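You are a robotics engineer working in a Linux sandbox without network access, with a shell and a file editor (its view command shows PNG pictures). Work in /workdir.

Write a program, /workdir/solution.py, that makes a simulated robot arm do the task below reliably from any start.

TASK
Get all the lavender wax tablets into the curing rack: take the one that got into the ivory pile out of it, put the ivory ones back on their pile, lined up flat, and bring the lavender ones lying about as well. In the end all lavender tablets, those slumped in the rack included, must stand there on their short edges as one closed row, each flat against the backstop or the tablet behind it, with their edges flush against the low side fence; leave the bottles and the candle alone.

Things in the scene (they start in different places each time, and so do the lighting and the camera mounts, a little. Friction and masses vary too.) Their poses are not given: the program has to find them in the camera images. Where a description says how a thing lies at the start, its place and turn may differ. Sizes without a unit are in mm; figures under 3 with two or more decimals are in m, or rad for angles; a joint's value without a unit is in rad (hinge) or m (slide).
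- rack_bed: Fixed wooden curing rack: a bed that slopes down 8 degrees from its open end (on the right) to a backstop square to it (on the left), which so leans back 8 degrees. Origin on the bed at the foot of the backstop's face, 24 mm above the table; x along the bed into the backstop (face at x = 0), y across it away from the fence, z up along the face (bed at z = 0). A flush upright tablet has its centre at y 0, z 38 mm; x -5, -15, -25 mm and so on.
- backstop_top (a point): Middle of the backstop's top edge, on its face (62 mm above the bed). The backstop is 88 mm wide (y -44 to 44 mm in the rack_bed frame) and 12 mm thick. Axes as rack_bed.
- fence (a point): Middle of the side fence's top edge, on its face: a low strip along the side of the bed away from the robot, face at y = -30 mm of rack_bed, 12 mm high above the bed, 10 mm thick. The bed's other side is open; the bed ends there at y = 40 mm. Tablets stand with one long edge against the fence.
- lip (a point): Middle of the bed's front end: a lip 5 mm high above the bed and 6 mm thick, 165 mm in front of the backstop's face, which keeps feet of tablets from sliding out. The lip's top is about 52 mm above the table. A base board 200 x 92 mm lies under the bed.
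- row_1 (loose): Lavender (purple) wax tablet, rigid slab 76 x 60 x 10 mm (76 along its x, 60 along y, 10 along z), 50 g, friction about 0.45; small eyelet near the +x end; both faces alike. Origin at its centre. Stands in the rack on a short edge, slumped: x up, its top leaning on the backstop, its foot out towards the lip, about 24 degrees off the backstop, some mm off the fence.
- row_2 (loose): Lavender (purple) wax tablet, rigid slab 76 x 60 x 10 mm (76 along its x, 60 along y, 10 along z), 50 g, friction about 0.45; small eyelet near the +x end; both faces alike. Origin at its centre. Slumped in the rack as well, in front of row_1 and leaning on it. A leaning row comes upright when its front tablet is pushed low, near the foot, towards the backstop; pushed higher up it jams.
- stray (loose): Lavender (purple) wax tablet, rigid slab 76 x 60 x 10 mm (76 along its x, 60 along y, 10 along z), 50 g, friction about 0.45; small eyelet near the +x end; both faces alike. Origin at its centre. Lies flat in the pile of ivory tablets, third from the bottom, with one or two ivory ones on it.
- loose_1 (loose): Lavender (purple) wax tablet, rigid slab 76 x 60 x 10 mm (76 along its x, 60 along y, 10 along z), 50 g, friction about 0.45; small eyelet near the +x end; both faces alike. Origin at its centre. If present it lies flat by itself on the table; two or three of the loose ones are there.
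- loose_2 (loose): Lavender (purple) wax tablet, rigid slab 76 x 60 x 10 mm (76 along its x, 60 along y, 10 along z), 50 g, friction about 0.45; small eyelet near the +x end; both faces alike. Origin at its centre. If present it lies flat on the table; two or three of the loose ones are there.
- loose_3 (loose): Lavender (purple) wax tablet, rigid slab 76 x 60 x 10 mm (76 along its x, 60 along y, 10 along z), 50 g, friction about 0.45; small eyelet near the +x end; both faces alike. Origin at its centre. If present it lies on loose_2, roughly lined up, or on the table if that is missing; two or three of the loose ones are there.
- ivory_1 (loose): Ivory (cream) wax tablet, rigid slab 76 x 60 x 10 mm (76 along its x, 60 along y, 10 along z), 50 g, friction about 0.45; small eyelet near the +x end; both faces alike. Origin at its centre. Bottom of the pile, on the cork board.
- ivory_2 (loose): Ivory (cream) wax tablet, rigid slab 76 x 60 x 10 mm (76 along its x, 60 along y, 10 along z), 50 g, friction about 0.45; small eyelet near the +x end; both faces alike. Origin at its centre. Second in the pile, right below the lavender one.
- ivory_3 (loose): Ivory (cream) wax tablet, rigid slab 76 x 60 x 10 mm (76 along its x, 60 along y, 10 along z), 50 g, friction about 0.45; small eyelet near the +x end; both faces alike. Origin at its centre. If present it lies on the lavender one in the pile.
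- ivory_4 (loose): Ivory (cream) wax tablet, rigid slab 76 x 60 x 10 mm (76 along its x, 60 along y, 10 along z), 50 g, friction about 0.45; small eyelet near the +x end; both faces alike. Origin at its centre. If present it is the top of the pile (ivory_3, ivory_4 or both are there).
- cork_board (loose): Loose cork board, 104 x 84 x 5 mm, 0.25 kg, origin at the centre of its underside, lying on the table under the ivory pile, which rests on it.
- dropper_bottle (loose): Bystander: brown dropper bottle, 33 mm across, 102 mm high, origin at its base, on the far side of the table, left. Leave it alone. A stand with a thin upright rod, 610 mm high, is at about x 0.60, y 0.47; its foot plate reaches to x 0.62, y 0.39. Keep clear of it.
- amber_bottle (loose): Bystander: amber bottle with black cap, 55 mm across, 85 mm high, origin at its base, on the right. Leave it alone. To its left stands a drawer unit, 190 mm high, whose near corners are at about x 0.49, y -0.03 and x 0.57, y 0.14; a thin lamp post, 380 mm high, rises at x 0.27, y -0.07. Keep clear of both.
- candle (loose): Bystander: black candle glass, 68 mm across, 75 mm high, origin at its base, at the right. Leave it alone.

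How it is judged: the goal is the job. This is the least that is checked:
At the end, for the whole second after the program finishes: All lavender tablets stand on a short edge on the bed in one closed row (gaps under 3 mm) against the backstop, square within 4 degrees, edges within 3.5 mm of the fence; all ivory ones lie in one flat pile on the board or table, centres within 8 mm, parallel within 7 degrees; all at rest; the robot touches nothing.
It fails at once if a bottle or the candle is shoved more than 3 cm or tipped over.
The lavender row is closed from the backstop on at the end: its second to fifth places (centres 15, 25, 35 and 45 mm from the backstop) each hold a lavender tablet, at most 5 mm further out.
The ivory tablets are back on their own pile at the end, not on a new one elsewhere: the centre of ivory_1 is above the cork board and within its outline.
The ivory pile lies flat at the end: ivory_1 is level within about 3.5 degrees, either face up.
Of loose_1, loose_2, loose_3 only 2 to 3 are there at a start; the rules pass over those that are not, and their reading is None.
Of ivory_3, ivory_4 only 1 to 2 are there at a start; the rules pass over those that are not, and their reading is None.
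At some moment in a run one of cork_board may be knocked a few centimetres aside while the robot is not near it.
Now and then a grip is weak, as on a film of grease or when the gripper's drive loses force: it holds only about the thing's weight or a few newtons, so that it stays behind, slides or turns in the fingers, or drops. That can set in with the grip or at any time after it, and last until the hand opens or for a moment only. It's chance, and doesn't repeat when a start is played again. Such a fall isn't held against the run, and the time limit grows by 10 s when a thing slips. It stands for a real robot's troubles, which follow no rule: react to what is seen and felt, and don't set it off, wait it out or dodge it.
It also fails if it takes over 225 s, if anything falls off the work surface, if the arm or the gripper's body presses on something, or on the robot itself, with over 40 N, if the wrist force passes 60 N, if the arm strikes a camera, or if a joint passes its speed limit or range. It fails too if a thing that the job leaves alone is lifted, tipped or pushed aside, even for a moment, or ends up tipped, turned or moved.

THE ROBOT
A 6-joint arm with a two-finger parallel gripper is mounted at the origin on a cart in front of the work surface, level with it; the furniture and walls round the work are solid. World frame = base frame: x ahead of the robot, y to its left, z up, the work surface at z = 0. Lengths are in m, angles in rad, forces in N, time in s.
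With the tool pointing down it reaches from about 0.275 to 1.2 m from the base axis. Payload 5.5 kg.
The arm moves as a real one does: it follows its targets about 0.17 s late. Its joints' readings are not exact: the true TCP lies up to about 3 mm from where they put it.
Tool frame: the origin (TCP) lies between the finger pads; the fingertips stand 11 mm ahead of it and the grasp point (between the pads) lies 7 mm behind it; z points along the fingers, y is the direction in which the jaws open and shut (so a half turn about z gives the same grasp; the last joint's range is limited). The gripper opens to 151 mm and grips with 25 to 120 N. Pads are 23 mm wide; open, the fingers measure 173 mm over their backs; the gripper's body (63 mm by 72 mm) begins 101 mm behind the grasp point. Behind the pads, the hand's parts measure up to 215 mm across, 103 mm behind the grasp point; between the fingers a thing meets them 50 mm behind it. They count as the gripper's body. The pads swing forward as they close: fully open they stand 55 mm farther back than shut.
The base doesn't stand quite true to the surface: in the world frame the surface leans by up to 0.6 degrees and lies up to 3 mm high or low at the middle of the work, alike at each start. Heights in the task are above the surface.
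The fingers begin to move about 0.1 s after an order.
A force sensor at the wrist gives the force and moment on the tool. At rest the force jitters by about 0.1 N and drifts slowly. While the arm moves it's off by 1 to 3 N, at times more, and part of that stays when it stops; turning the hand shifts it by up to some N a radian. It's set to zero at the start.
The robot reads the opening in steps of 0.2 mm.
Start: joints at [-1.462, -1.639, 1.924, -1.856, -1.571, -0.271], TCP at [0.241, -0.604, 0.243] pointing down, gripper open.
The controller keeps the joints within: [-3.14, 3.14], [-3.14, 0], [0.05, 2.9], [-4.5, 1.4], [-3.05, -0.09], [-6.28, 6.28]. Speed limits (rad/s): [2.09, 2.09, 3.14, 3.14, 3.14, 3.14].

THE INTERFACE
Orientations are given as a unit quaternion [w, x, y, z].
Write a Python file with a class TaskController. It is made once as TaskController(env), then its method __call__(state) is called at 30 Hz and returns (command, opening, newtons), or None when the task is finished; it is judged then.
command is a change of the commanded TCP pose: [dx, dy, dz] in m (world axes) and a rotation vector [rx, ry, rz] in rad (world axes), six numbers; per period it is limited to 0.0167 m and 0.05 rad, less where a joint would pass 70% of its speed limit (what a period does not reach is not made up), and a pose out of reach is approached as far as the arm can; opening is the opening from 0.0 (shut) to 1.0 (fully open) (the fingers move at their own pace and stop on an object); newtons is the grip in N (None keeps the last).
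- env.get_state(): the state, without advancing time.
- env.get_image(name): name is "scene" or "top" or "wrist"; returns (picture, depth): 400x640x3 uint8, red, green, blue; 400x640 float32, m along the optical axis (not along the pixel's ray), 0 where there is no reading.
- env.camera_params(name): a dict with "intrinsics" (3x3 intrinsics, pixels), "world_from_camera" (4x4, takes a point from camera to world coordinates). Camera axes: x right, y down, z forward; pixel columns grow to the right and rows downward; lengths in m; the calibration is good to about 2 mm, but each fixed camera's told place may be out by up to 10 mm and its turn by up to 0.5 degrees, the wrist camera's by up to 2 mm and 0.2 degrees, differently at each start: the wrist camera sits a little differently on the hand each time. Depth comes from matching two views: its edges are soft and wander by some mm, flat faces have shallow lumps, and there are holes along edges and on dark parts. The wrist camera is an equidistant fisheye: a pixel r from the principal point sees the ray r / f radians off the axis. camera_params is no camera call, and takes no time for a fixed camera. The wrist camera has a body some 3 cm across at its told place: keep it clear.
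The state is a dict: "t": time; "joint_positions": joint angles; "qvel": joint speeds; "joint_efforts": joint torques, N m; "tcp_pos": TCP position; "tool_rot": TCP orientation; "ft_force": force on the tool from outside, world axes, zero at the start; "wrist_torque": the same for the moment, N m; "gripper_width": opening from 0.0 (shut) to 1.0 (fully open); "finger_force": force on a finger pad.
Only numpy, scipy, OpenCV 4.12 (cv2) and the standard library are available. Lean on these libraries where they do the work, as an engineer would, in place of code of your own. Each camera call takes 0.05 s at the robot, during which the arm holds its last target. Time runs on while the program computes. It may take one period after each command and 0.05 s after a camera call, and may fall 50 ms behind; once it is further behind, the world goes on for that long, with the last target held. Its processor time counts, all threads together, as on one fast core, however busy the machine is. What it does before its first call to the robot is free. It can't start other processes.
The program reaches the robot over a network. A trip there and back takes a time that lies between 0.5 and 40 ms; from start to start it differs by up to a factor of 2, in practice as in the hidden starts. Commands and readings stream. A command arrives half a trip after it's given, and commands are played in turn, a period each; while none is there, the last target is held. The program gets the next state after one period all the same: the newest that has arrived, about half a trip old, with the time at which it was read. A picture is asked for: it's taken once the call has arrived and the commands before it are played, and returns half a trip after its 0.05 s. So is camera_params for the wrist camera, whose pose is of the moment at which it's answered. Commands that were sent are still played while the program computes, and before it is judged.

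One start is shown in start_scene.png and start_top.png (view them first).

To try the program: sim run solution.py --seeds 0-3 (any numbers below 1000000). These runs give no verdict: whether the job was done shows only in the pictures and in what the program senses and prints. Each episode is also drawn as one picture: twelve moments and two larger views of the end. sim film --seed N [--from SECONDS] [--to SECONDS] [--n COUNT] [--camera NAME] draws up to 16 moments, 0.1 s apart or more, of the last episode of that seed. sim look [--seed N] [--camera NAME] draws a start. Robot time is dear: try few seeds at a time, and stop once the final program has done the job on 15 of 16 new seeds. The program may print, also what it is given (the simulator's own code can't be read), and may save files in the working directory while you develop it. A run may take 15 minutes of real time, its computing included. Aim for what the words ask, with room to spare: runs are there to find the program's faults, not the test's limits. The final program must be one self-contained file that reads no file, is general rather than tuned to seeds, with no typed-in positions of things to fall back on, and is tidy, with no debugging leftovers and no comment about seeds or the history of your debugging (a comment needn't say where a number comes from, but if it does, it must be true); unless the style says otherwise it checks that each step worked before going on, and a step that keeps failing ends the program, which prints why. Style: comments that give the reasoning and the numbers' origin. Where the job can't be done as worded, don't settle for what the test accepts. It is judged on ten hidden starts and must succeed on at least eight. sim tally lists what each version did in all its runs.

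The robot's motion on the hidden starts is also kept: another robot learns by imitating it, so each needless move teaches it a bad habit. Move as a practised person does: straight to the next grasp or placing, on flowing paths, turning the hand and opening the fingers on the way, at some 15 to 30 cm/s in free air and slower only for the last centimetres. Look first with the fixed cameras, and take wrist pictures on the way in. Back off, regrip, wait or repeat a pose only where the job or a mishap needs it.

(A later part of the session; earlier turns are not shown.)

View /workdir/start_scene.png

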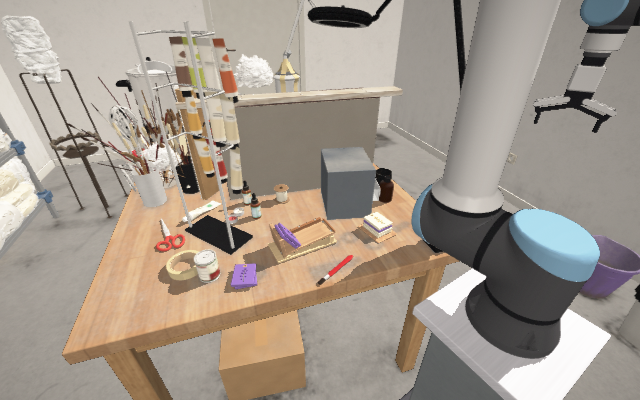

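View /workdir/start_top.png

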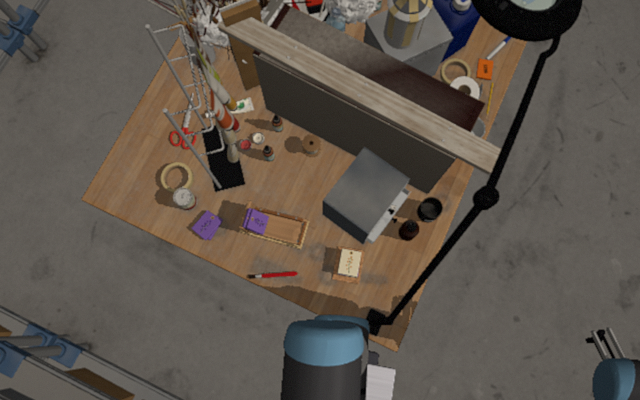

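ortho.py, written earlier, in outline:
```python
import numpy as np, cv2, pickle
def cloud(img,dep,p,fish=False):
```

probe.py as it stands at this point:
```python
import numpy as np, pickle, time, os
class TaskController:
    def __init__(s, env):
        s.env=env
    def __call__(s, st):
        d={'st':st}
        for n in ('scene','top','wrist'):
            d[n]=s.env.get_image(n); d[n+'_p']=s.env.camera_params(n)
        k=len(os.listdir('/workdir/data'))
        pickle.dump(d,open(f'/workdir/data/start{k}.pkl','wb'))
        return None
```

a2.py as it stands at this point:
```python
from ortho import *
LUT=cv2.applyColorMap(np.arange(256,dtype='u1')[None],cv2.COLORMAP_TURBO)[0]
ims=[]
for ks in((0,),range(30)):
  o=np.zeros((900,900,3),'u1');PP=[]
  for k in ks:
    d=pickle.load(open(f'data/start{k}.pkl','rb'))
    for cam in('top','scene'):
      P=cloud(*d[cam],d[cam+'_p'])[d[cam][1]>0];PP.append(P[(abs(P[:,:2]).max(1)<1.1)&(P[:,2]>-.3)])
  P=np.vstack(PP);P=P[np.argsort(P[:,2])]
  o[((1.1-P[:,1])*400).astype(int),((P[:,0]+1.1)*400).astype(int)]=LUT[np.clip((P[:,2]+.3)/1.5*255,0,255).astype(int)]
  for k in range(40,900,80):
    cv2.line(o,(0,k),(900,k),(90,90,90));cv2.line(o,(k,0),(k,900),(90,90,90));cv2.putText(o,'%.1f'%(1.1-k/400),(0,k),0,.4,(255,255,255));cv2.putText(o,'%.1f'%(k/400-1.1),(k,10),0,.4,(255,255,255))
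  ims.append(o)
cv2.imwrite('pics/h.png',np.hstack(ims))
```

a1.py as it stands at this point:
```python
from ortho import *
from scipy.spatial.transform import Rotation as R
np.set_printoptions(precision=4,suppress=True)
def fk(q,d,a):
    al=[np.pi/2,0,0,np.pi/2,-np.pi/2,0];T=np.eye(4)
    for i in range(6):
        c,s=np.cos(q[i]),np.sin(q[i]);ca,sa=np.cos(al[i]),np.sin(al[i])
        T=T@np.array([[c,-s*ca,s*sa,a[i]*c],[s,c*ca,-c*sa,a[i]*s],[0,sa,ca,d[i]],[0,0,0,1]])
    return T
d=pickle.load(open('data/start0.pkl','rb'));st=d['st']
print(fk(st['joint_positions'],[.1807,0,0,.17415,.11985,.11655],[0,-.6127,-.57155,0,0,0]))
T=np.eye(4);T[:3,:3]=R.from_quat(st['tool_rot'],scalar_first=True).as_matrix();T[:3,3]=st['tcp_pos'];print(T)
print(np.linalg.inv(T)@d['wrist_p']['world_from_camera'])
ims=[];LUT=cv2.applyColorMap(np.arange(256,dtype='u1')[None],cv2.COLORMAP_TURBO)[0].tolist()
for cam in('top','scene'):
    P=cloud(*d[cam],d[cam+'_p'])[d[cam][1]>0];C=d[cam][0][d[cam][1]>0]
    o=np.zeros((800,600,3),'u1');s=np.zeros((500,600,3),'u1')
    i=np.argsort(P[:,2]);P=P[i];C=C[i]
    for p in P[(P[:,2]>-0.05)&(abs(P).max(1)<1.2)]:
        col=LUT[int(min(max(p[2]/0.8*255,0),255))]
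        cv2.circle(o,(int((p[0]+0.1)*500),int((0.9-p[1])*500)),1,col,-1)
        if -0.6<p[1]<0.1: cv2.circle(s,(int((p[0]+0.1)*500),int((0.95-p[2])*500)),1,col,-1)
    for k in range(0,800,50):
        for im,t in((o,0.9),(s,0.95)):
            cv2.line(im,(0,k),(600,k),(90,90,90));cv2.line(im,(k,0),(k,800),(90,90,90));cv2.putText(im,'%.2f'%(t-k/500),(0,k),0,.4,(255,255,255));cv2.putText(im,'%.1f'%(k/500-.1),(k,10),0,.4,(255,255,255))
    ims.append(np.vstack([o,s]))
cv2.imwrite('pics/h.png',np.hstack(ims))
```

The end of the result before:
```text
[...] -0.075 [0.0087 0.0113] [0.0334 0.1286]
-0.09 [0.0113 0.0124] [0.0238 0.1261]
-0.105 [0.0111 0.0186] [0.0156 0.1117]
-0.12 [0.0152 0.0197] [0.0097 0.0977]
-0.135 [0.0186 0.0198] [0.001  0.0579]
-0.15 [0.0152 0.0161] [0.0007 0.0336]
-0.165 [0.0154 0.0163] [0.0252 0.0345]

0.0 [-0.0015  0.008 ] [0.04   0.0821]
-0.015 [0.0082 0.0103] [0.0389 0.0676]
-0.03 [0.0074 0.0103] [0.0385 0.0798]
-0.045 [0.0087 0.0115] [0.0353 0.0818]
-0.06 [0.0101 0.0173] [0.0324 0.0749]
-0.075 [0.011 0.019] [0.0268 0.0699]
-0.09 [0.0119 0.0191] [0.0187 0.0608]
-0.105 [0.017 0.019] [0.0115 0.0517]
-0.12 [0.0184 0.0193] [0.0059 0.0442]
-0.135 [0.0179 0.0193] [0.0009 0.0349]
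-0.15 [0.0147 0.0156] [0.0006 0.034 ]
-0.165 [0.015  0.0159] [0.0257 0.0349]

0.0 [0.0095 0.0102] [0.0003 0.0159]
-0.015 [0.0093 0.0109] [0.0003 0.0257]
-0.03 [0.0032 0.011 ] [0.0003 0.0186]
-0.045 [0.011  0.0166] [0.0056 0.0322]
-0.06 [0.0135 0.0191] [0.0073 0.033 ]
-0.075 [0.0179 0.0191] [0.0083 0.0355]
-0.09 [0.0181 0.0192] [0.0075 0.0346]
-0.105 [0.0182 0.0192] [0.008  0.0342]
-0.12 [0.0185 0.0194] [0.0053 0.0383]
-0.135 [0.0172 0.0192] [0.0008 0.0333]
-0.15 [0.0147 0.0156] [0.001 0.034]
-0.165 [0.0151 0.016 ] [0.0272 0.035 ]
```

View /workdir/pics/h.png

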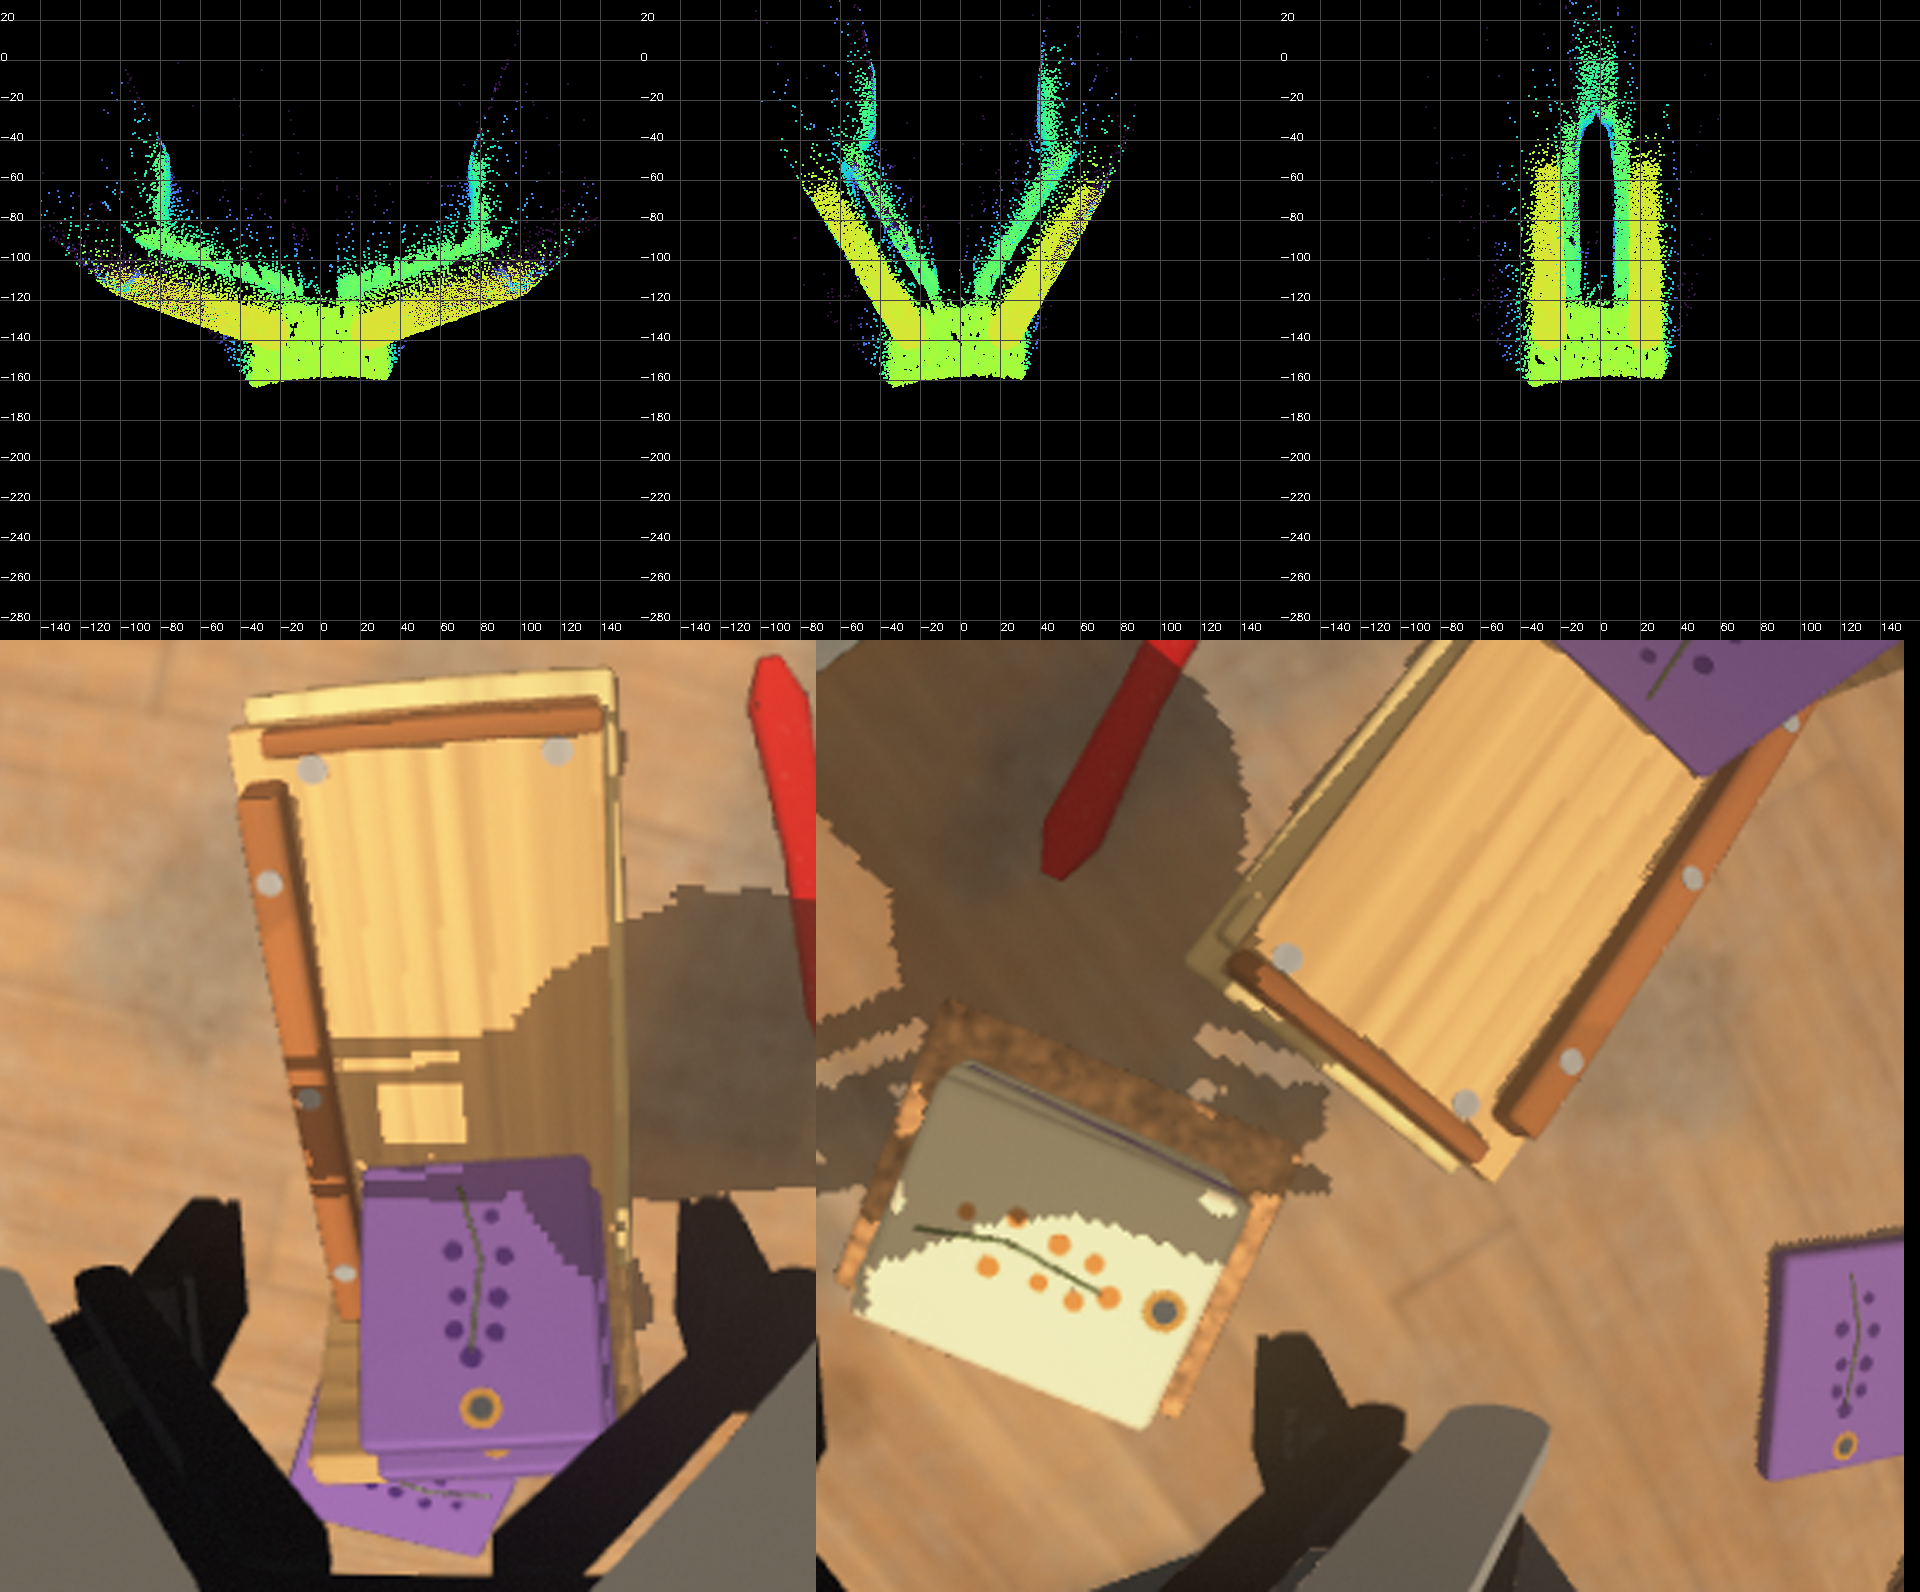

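```bash
cd /workdir; cat > a6.py <<'E'
from ortho import *
from scipy.spatial.transform import Rotation as R
np.set_printoptions(precision=2,suppress=True,linewidth=200)
ys=np.arange(-.12,.12,.00025);zs=np.arange(-.03,-.135,-.00025);Y,Z=np.meshgrid(ys,zs);acc=0
for k in range(30):
    d=pickle.load(open(f'data/start{k}.pkl','rb'));st=d['st'];T=np.eye(4);T[:3,:3]=R.from_quat(st['tool_rot'],scalar_first=True).as_matrix();T[:3,3]=st['tcp_pos']
    C=np.linalg.inv(d['wrist_p']['world_from_camera'])@T;K=d['wrist_p']['intrinsics']
    P=np.stack([Y*0+.011,Y,Z],-1)@C[:3,:3].T+C[:3,3];r=np.hypot(P[...,0],P[...,1]);a=np.arctan2(r,P[...,2])/r*K[0,0]
    I=cv2.remap(d['wrist'][0],(P[...,0]*a+K[0,2]).astype('f4'),(P[...,1]*a+K[1,2]).astype('f4'),cv2.INTER_LINEAR);acc=acc+I/30.
o=np.hstack([acc,I]).astype('u1');o=np.vstack([acc,I]).astype('u1');o=cv2.resize(o,None,fx=2,fy=2)
for y in range(-120,120,10): c=(y+120)*8;cv2.line(o,(c,0),(c,2000),(0,160,160));cv2.putText(o,str(y),(c,12),0,.45,(255,255,0))
for z in range(-30,-135,-10): c=(-30-z)*8;cv2.line(o,(0,c),(2000,c),(0,160,160));cv2.putText(o,str(z),(0,c),0,.45,(255,255,0))
cv2.imwrite('pics/h.png',o[...,::-1])
E
timeout 100 python3 a6.py
```

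View /workdir/pics/h.png

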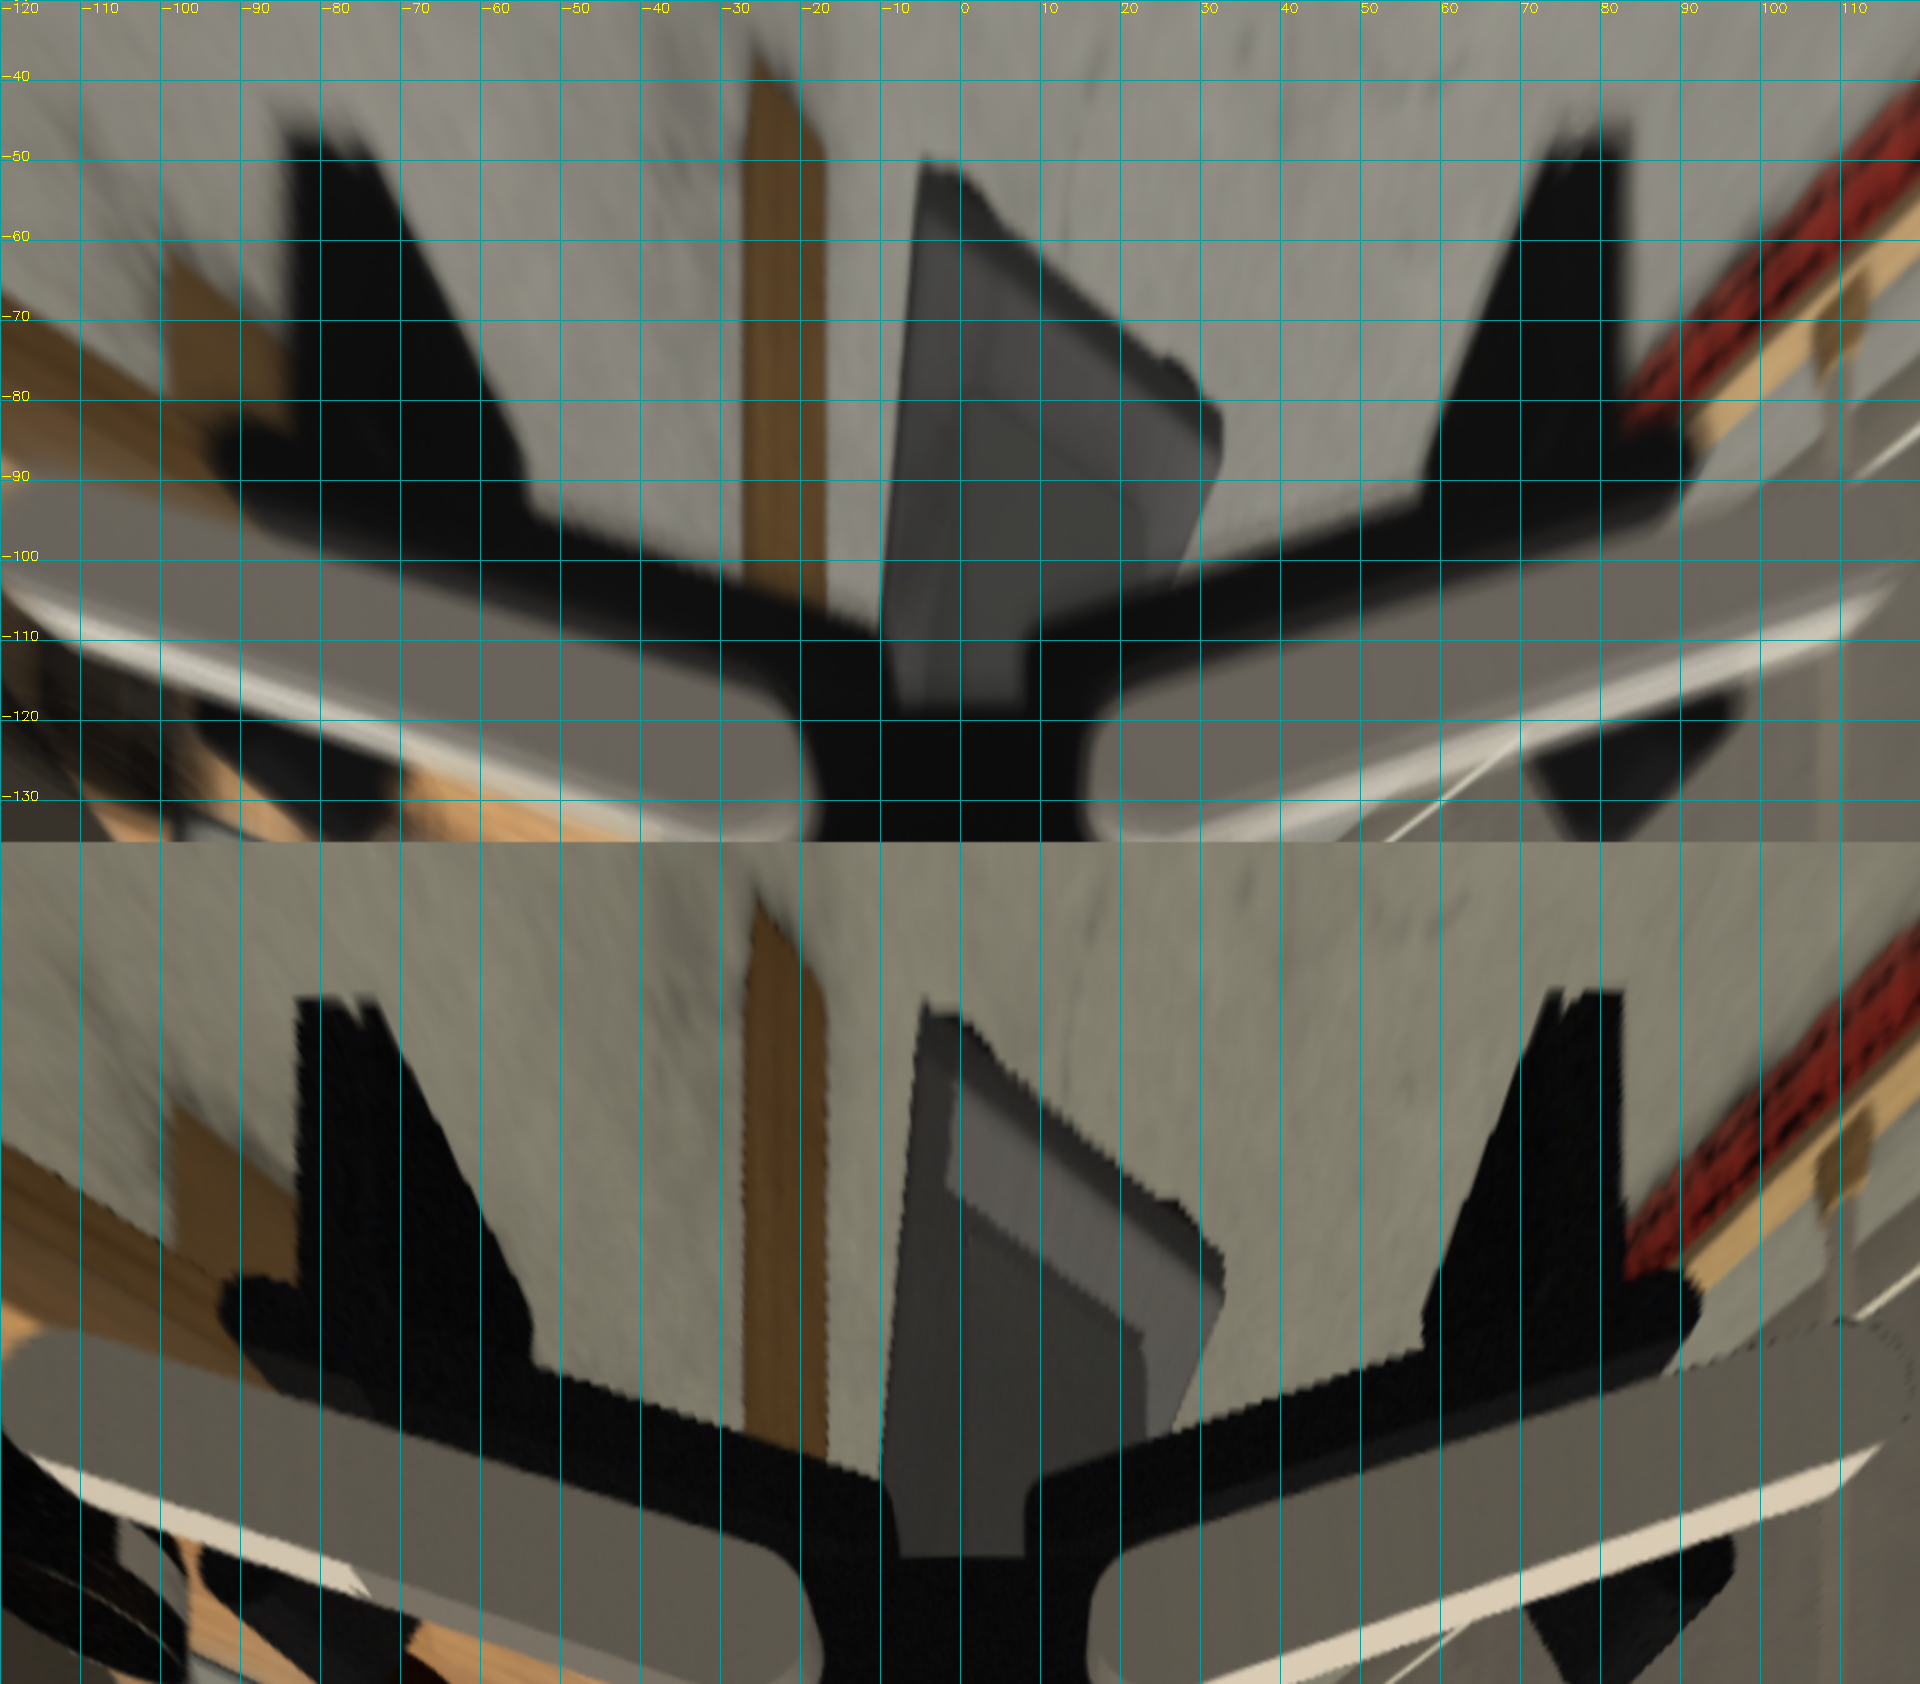

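```bash
cd /workdir; timeout 60 python3 - <<'E'
from ortho import *
im,p,st=pickle.load(open('ex/rack_hi.pkl','rb'));P=cloud(*im,p,True);I=im[0].astype(float)
m=(I[...,2]>I[...,1]+20)&(im[1]>0)&(P[...,0]>.54)&(abs(P[...,2]-.007)<.002)&(P[...,1]<.4)
print(cv2.minAreaRect((P[m][:,:2]*1000).astype('f4')),P[m][:,2].mean())
E
cat > e4body.py <<'E'
    def touch(s,name,d,L,v=.002,F=3):
        yield from s.wait(.45);s.tag=name
        f0=s.st['ft_force'].copy();d=np.array(d,float)
        for i in range(int(L/v*30)):
            T=s.T.copy();T[:3,3]+=d*v/30;yield T
            if np.linalg.norm(s.st['ft_force']-f0)>F: print(name,'contact',s.st['tcp_pos'].round(4),s.st['gripper_width']);break
        else: print(name,'none',s.st['tcp_pos'].round(4))
        T=s.T.copy();T[:3,3]-=d*.002;yield T
        k=len(s.log);yield from s.wait(.3);print('  ',[round(float(np.linalg.norm(l[0]['ft_force']-f0)),1) for l in s.log[k-5:]]);s.tag=''
        T=s.T.copy();T[:3,3]-=d*.008;yield from s.go(T)
    def run(s):
        r=np.radians
        yield from s.go(tool([.50,-.28,.85],r(-90),0))
        yield from s.go(tool([.54,.06,.85],r(-120),0))
        yield from s.go(tool([.56,.22,.30],r(-180),r(0)));yield from s.snap('survey')
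        s.op=.4
        yield from s.go(tool([.50,.14,.22],r(-90),r(-10)));yield from s.snap('drawer')
        yield from s.go(tool([.53,.26,.15],r(-180),r(0)))
        s.op=0
        for w,z in((0,.0105),(.4,.0045)):
            s.op=w
            yield from s.go(tool([.535,.25,z+.02],r(-180),r(0)));yield from s.wait(.4)
            yield from s.go(tool([.535,.25,z],r(-180),r(0)),v=.05)
            yield from s.touch('v%g'%w,[0,0,-1],.006)
        yield from s.go(tool([.535,.25,.12],r(-180),r(0)))
        yield from s.go(tool([.535,.25,.12],r(-270),r(-35)))
        s.op=0
        yield from s.go(tool([.535,.25,.12],r(-270),r(-35)))
E
echo
```

```text
((655.23486328125, 241.13446044921875), (58.606815338134766, 72.886474609375), 46.971771240234375) 0.006605460697403277
```

```bash
cd /workdir; python3 - <<'E'
s=open('e4body.py').read()
s=s[:s.index("        yield from s.go(tool([.535,.25,.12],r(-180),r(0)))")]+"""        s.op=0
        yield from s.go(tool([.535,.27,.04],r(-180),0))
        yield from s.go(tool([.52,.27,.04],r(-180),0))
        yield from s.touch('lat_x',[-1,0,0],.025,v=.003)
        yield from s.go(tool([.54,.27,.05],r(-180),0))
        yield from s.go(tool([.54,.27,.05],r(-90),0))
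        yield from s.go(tool([.52,.27,.04],r(-90),0))
        yield from s.touch('lat_jaw',[-1,0,0],.025,v=.003)
        yield from s.go(tool([.57,.27,.08],r(-60),r(-10)));s.op=.4
        yield from s.go(tool([.57,.27,.03],r(-43),r(-35)))
        yield from s.go(tool([.57,.27,.010],r(-43),r(-35)),v=.05)
        yield from s.touch('tilt',[0,0,-1],.009)
        yield from s.go(tool([.58,.27,.06],r(-43),r(-35)));s.op=.52
        G=tool([.655,.241,.0097],r(-43),r(-35));H=G.copy();H[:3,3]-=.06*G[:3,2]
        yield from s.go(H);yield from s.snap('hover')
        yield from s.go(G,v=.1);yield from s.wait(.3);s.op=.355;s.tag='grip'
        yield from s.wait(1);s.tag=''
        print([(round(l[0]['gripper_width']*151,1),round(l[0]['finger_force'],1)) for l in s.log[-30:]])
        yield from s.snap('gripped')
        yield from s.go(tool([.62,.25,.10],r(-43),r(-35)))
        yield from s.go(tool([.60,.27,.10],r(-90),r(15)));yield from s.snap('held')
        yield from s.go(tool([.60,.27,.05],r(-90),r(15)))
        yield from s.touch('foot',[0,0,-1],.03,v=.005,F=5)
        yield from s.snap('held2')
"""
open('e4body.py','w').write(s)
E
cat base.py e4body.py > e4.py; sim run e4.py --seeds 1;  python3 - <<'E'
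import pickle,cv2,numpy as np
ims=[cv2.resize(pickle.load(open(f'/workdir/ex/{n}.pkl','rb'))[0][0],None,fx=1.5,fy=1.5) for n in('survey','drawer','hover','gripped','held','held2')]
cv2.imwrite('/workdir/pics/w3.png',np.vstack([np.hstack(ims[i:i+2]) for i in(0,2,4)])[...,::-1])
E
```

View /workdir/pics/w3.png

```text
seed 1: ran (60.07 s)
  peaks (forces smoothed over 0.04 s; joint_speed as a share of its limit): {'wrist_N': 11.09, 'joint_speed': 0.3}
  printed:
    survey 10.3667 10.4333 10.4333
    drawer 13.5333 13.5917 13.6
    v0 contact [0.535  0.25   0.0076] 0.0
       [0.5, 0.4, 1.8, 5.9, 8.4, 4.7, 0.6, 0.7, 0.7, 0.3, 0.4, 0.4, 0.5, 0.5]
    v0.4 contact [0.535  0.25   0.0017] 0.3994827586206897
       [0.4, 0.4, 0.2, 3.3, 6.2, 3.9, 0.4, 0.4, 0.2, 0.3, 0.4, 0.3, 0.3, 0.5]
    lat_x contact [0.5097 0.27   0.0401] -0.0
       [1.3, 2.0, 3.0, 3.8, 4.6, 4.7, 2.3, 0.3, 0.9, 0.6, 0.6, 0.7, 0.9, 0.8]
    lat_jaw contact [0.5083 0.27   0.0401] -0.0
       [1.4, 1.9, 2.2, 3.1, 3.5, 3.6, 2.2, 1.0, 0.7, 0.5, 0.5, 0.5, 0.4, 0.4]
    tilt contact [0.5713 0.2705 0.011 ] 0.3994827586206897
       [1.4, 1.9, 2.6, 3.1, 3.8, 0.4, 2.0, 3.3, 3.9, 4.7, 5.6, 5.5, 5.8, 6.1]
    hover 44.6667 44.7333 44.7333
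    [(78.5, 0.0), (78.5, 0.0), (78.5, 0.0), (76.0, 0.0), (70.9, 0.0), (65.6, 0.0), (60.1, 0.0), (57.6, 42.2), (57.6, 42.3), (57.6, 42.4), (57.6, 42.4), (57.6, 42.3), (57.6, 42.4), (58.1, 35.2), (59.4, 10.7), (59.8, 5.1), (59.8, 3.6), (59.8, 3.5), (60.0, 3.4), (60.0, 3.3), (60.0, 3.3), (60.0, 3.3), (60.0, 3.3), (60.0, 3.3), (60.0, 3.3), (60.0, 3.3), (60.0, 3.3), (60.0, 3.3), (60.0, 3.3), (60.0, 3.3)]
    gripped 47.4333 47.4917 47.5
    held 50.5 50.5583 50.5667
    foot none [0.6    0.27   0.0208]
       [0.5, 0.8, 0.4, 0.5, 0.2, 0.5, 0.6, 0.5, 0.6, 0.5, 0.6, 0.5, 1.0, 0.7]
    held2 58.7 58.7667 58.7667
seed 1 drawn, picture: /workdir/pics/film_35_1.png
1 run
```

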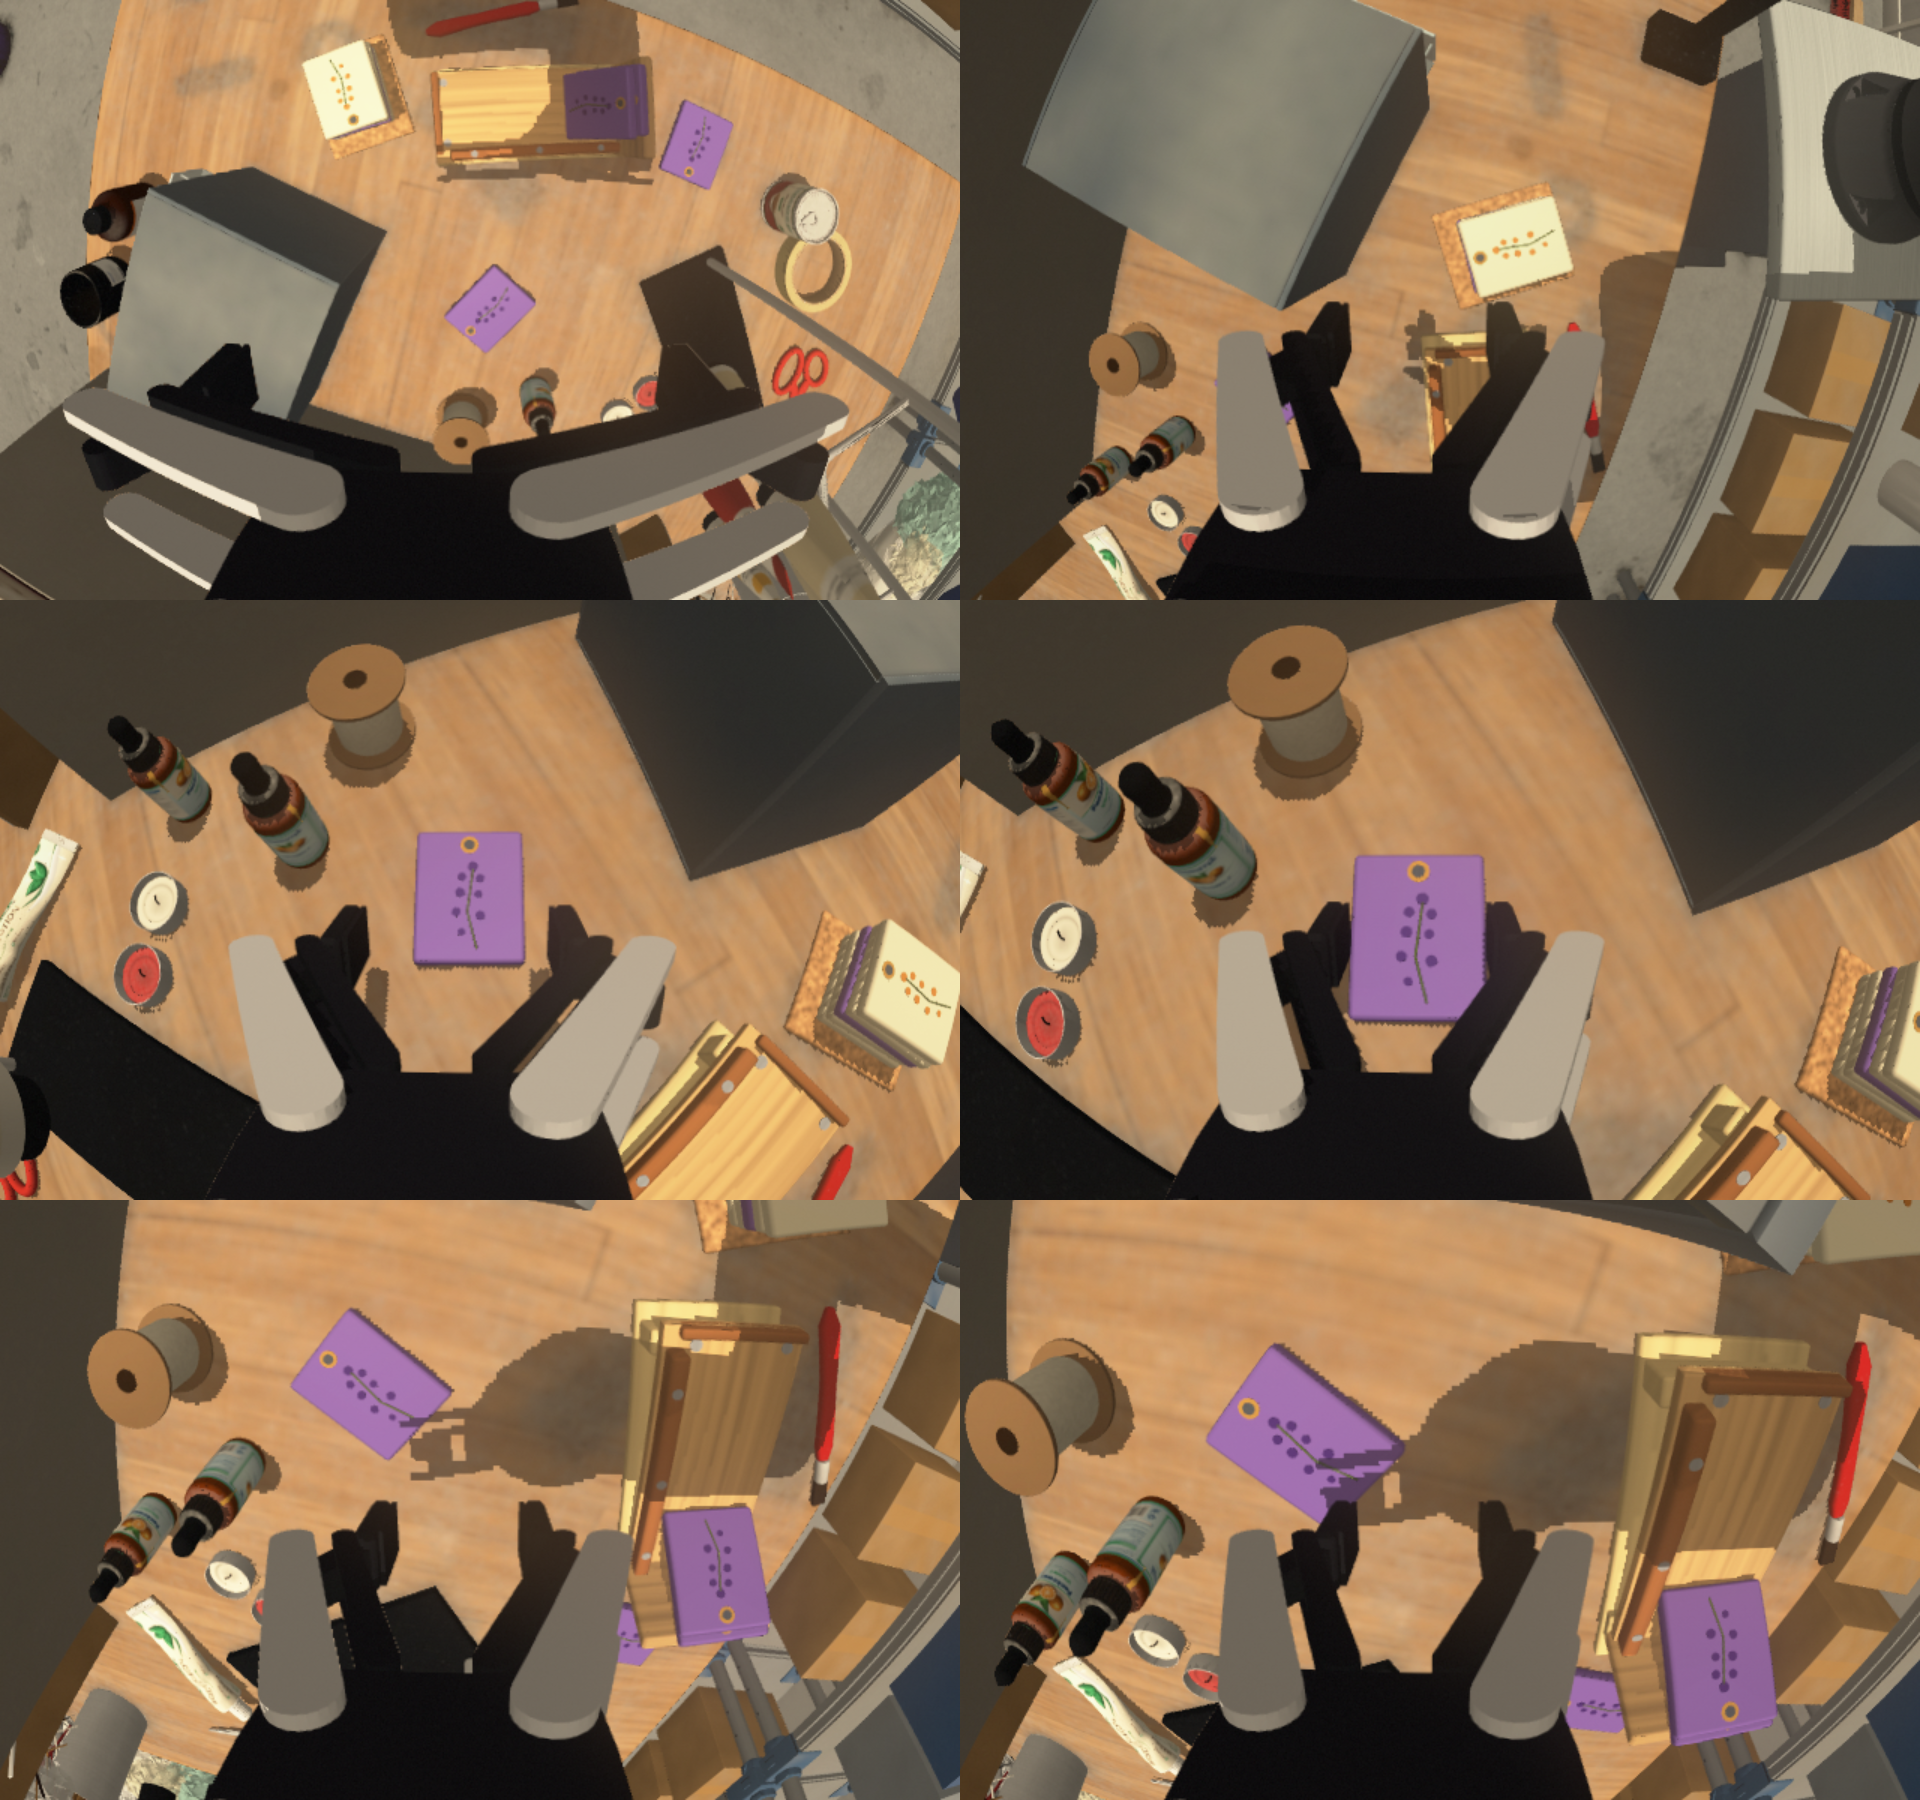

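```bash
cd /workdir; cat > a7.py <<'E'
from ortho import *
np.set_printoptions(precision=4,suppress=True,linewidth=200)
LUT=cv2.applyColorMap(np.arange(256,dtype='u1')[None],cv2.COLORMAP_TURBO)[0]
PP=[]
for n in('survey','drawer','pile','lamp','rack_hi','loose','shelf0'):
    im,p,st=pickle.load(open(f'ex/{n}.pkl','rb'));D=im[1];k=np.ones((5,5),'u1')
    ok=(D>0)&(cv2.dilate(D,k)-cv2.erode(np.where(D>0,D,9).astype('f4'),k)<.03);P=cloud(*im,p,True)[ok]
    P=P[(np.linalg.norm(P-st['tcp_pos'],axis=1)>.0)&(D[ok]>.24 if n not in('drawer','pile') else D[ok]>.2)]
    PP.append(P)
    m=(abs(P[:,0]-.28)<.04)&(abs(P[:,1]+.075)<.03)
    print(n,[(z,np.median(P[mm],0)) for z in(.1,.2,.3,.34,.37,.4,.43) if (mm:=m&(abs(P[:,2]-z)<.015)).sum()>8])
    m=(abs(P[:,2]-.187)<.006)&(P[:,0]>.47)&(P[:,0]<.74)&(abs(P[:,1])<.17)
    if m.sum()>500: print('drawer',cv2.boxPoints(cv2.minAreaRect(P[m][:,:2].astype('f4'))).ravel(),np.median(P[m][:,2]))
d=pickle.load(open('data/start0.pkl','rb'));D=d['scene'][1];ok=(D>0)&(cv2.dilate(D,k[:3,:3])-cv2.erode(D,k[:3,:3])<.04);S=cloud(*d['scene'],d['scene_p'])[ok]
ims=[]
for P in(np.vstack(PP),S):
    P=P[(P[:,0]>.2)&(P[:,0]<1)&(P[:,1]>-.35)&(P[:,1]<.75)&(P[:,2]>-.02)&(P[:,2]<.65)];P=P[np.argsort(P[:,2])]
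    o=np.zeros((1330,970,3),'u1')
    for a in(0,1,2):
      for b in(0,1,2):o[((.75-P[:,1])*1200).astype(int)+a,((P[:,0]-.2)*1200).astype(int)+b]=LUT[np.clip(np.sqrt(np.clip(P[:,2]+.005,0,1)/.65)*255,0,255).astype(int)]
    for k in range(0,1330,60):
        cv2.line(o,(0,k),(970,k),(90,90,90));cv2.line(o,(k,0),(k,1330),(90,90,90));cv2.putText(o,'%.2f'%(.75-k/1200),(0,k),0,.4,(255,255,255));cv2.putText(o,'%.2f'%(k/1200+.2),(k,10),0,.4,(255,255,255))
    ims.append(o)
cv2.imwrite('pics/h.png',np.hstack(ims))
E
timeout 100 python3 a7.py
```

View /workdir/pics/h.png

```text
survey []
drawer [ 0.4768  0.0183  0.7006 -0.1698  0.8144 -0.0344  0.5906  0.1536] 0.18763641499117314
drawer [(0.1, array([ 0.2842, -0.0631,  0.0978]))]
drawer [ 0.499  -0.0043  0.715  -0.1099  0.7858  0.035   0.5697  0.1405] 0.18739116158606578
pile [(0.1, array([ 0.2781, -0.0677,  0.0988]))]
lamp [(0.2, array([ 0.2805, -0.0805,  0.1995])), (0.3, array([ 0.2795, -0.0804,  0.305 ])), (0.34, array([ 0.2824, -0.0798,  0.3403])), (0.37, array([ 0.2798, -0.0788,  0.371 ])), (0.4, array([ 0.2849, -0.0804,  0.3982])), (0.43, array([ 0.2985, -0.0869,  0.4303]))]
drawer [ 0.549  -0.071   0.7008 -0.1697  0.8132  0.0031  0.6614  0.1018] 0.18845556659637702
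rack_hi []
loose []
shelf0 [(0.1, array([ 0.2711, -0.0795,  0.0912])), (0.2, array([ 0.2613, -0.0675,  0.1956]))]
```

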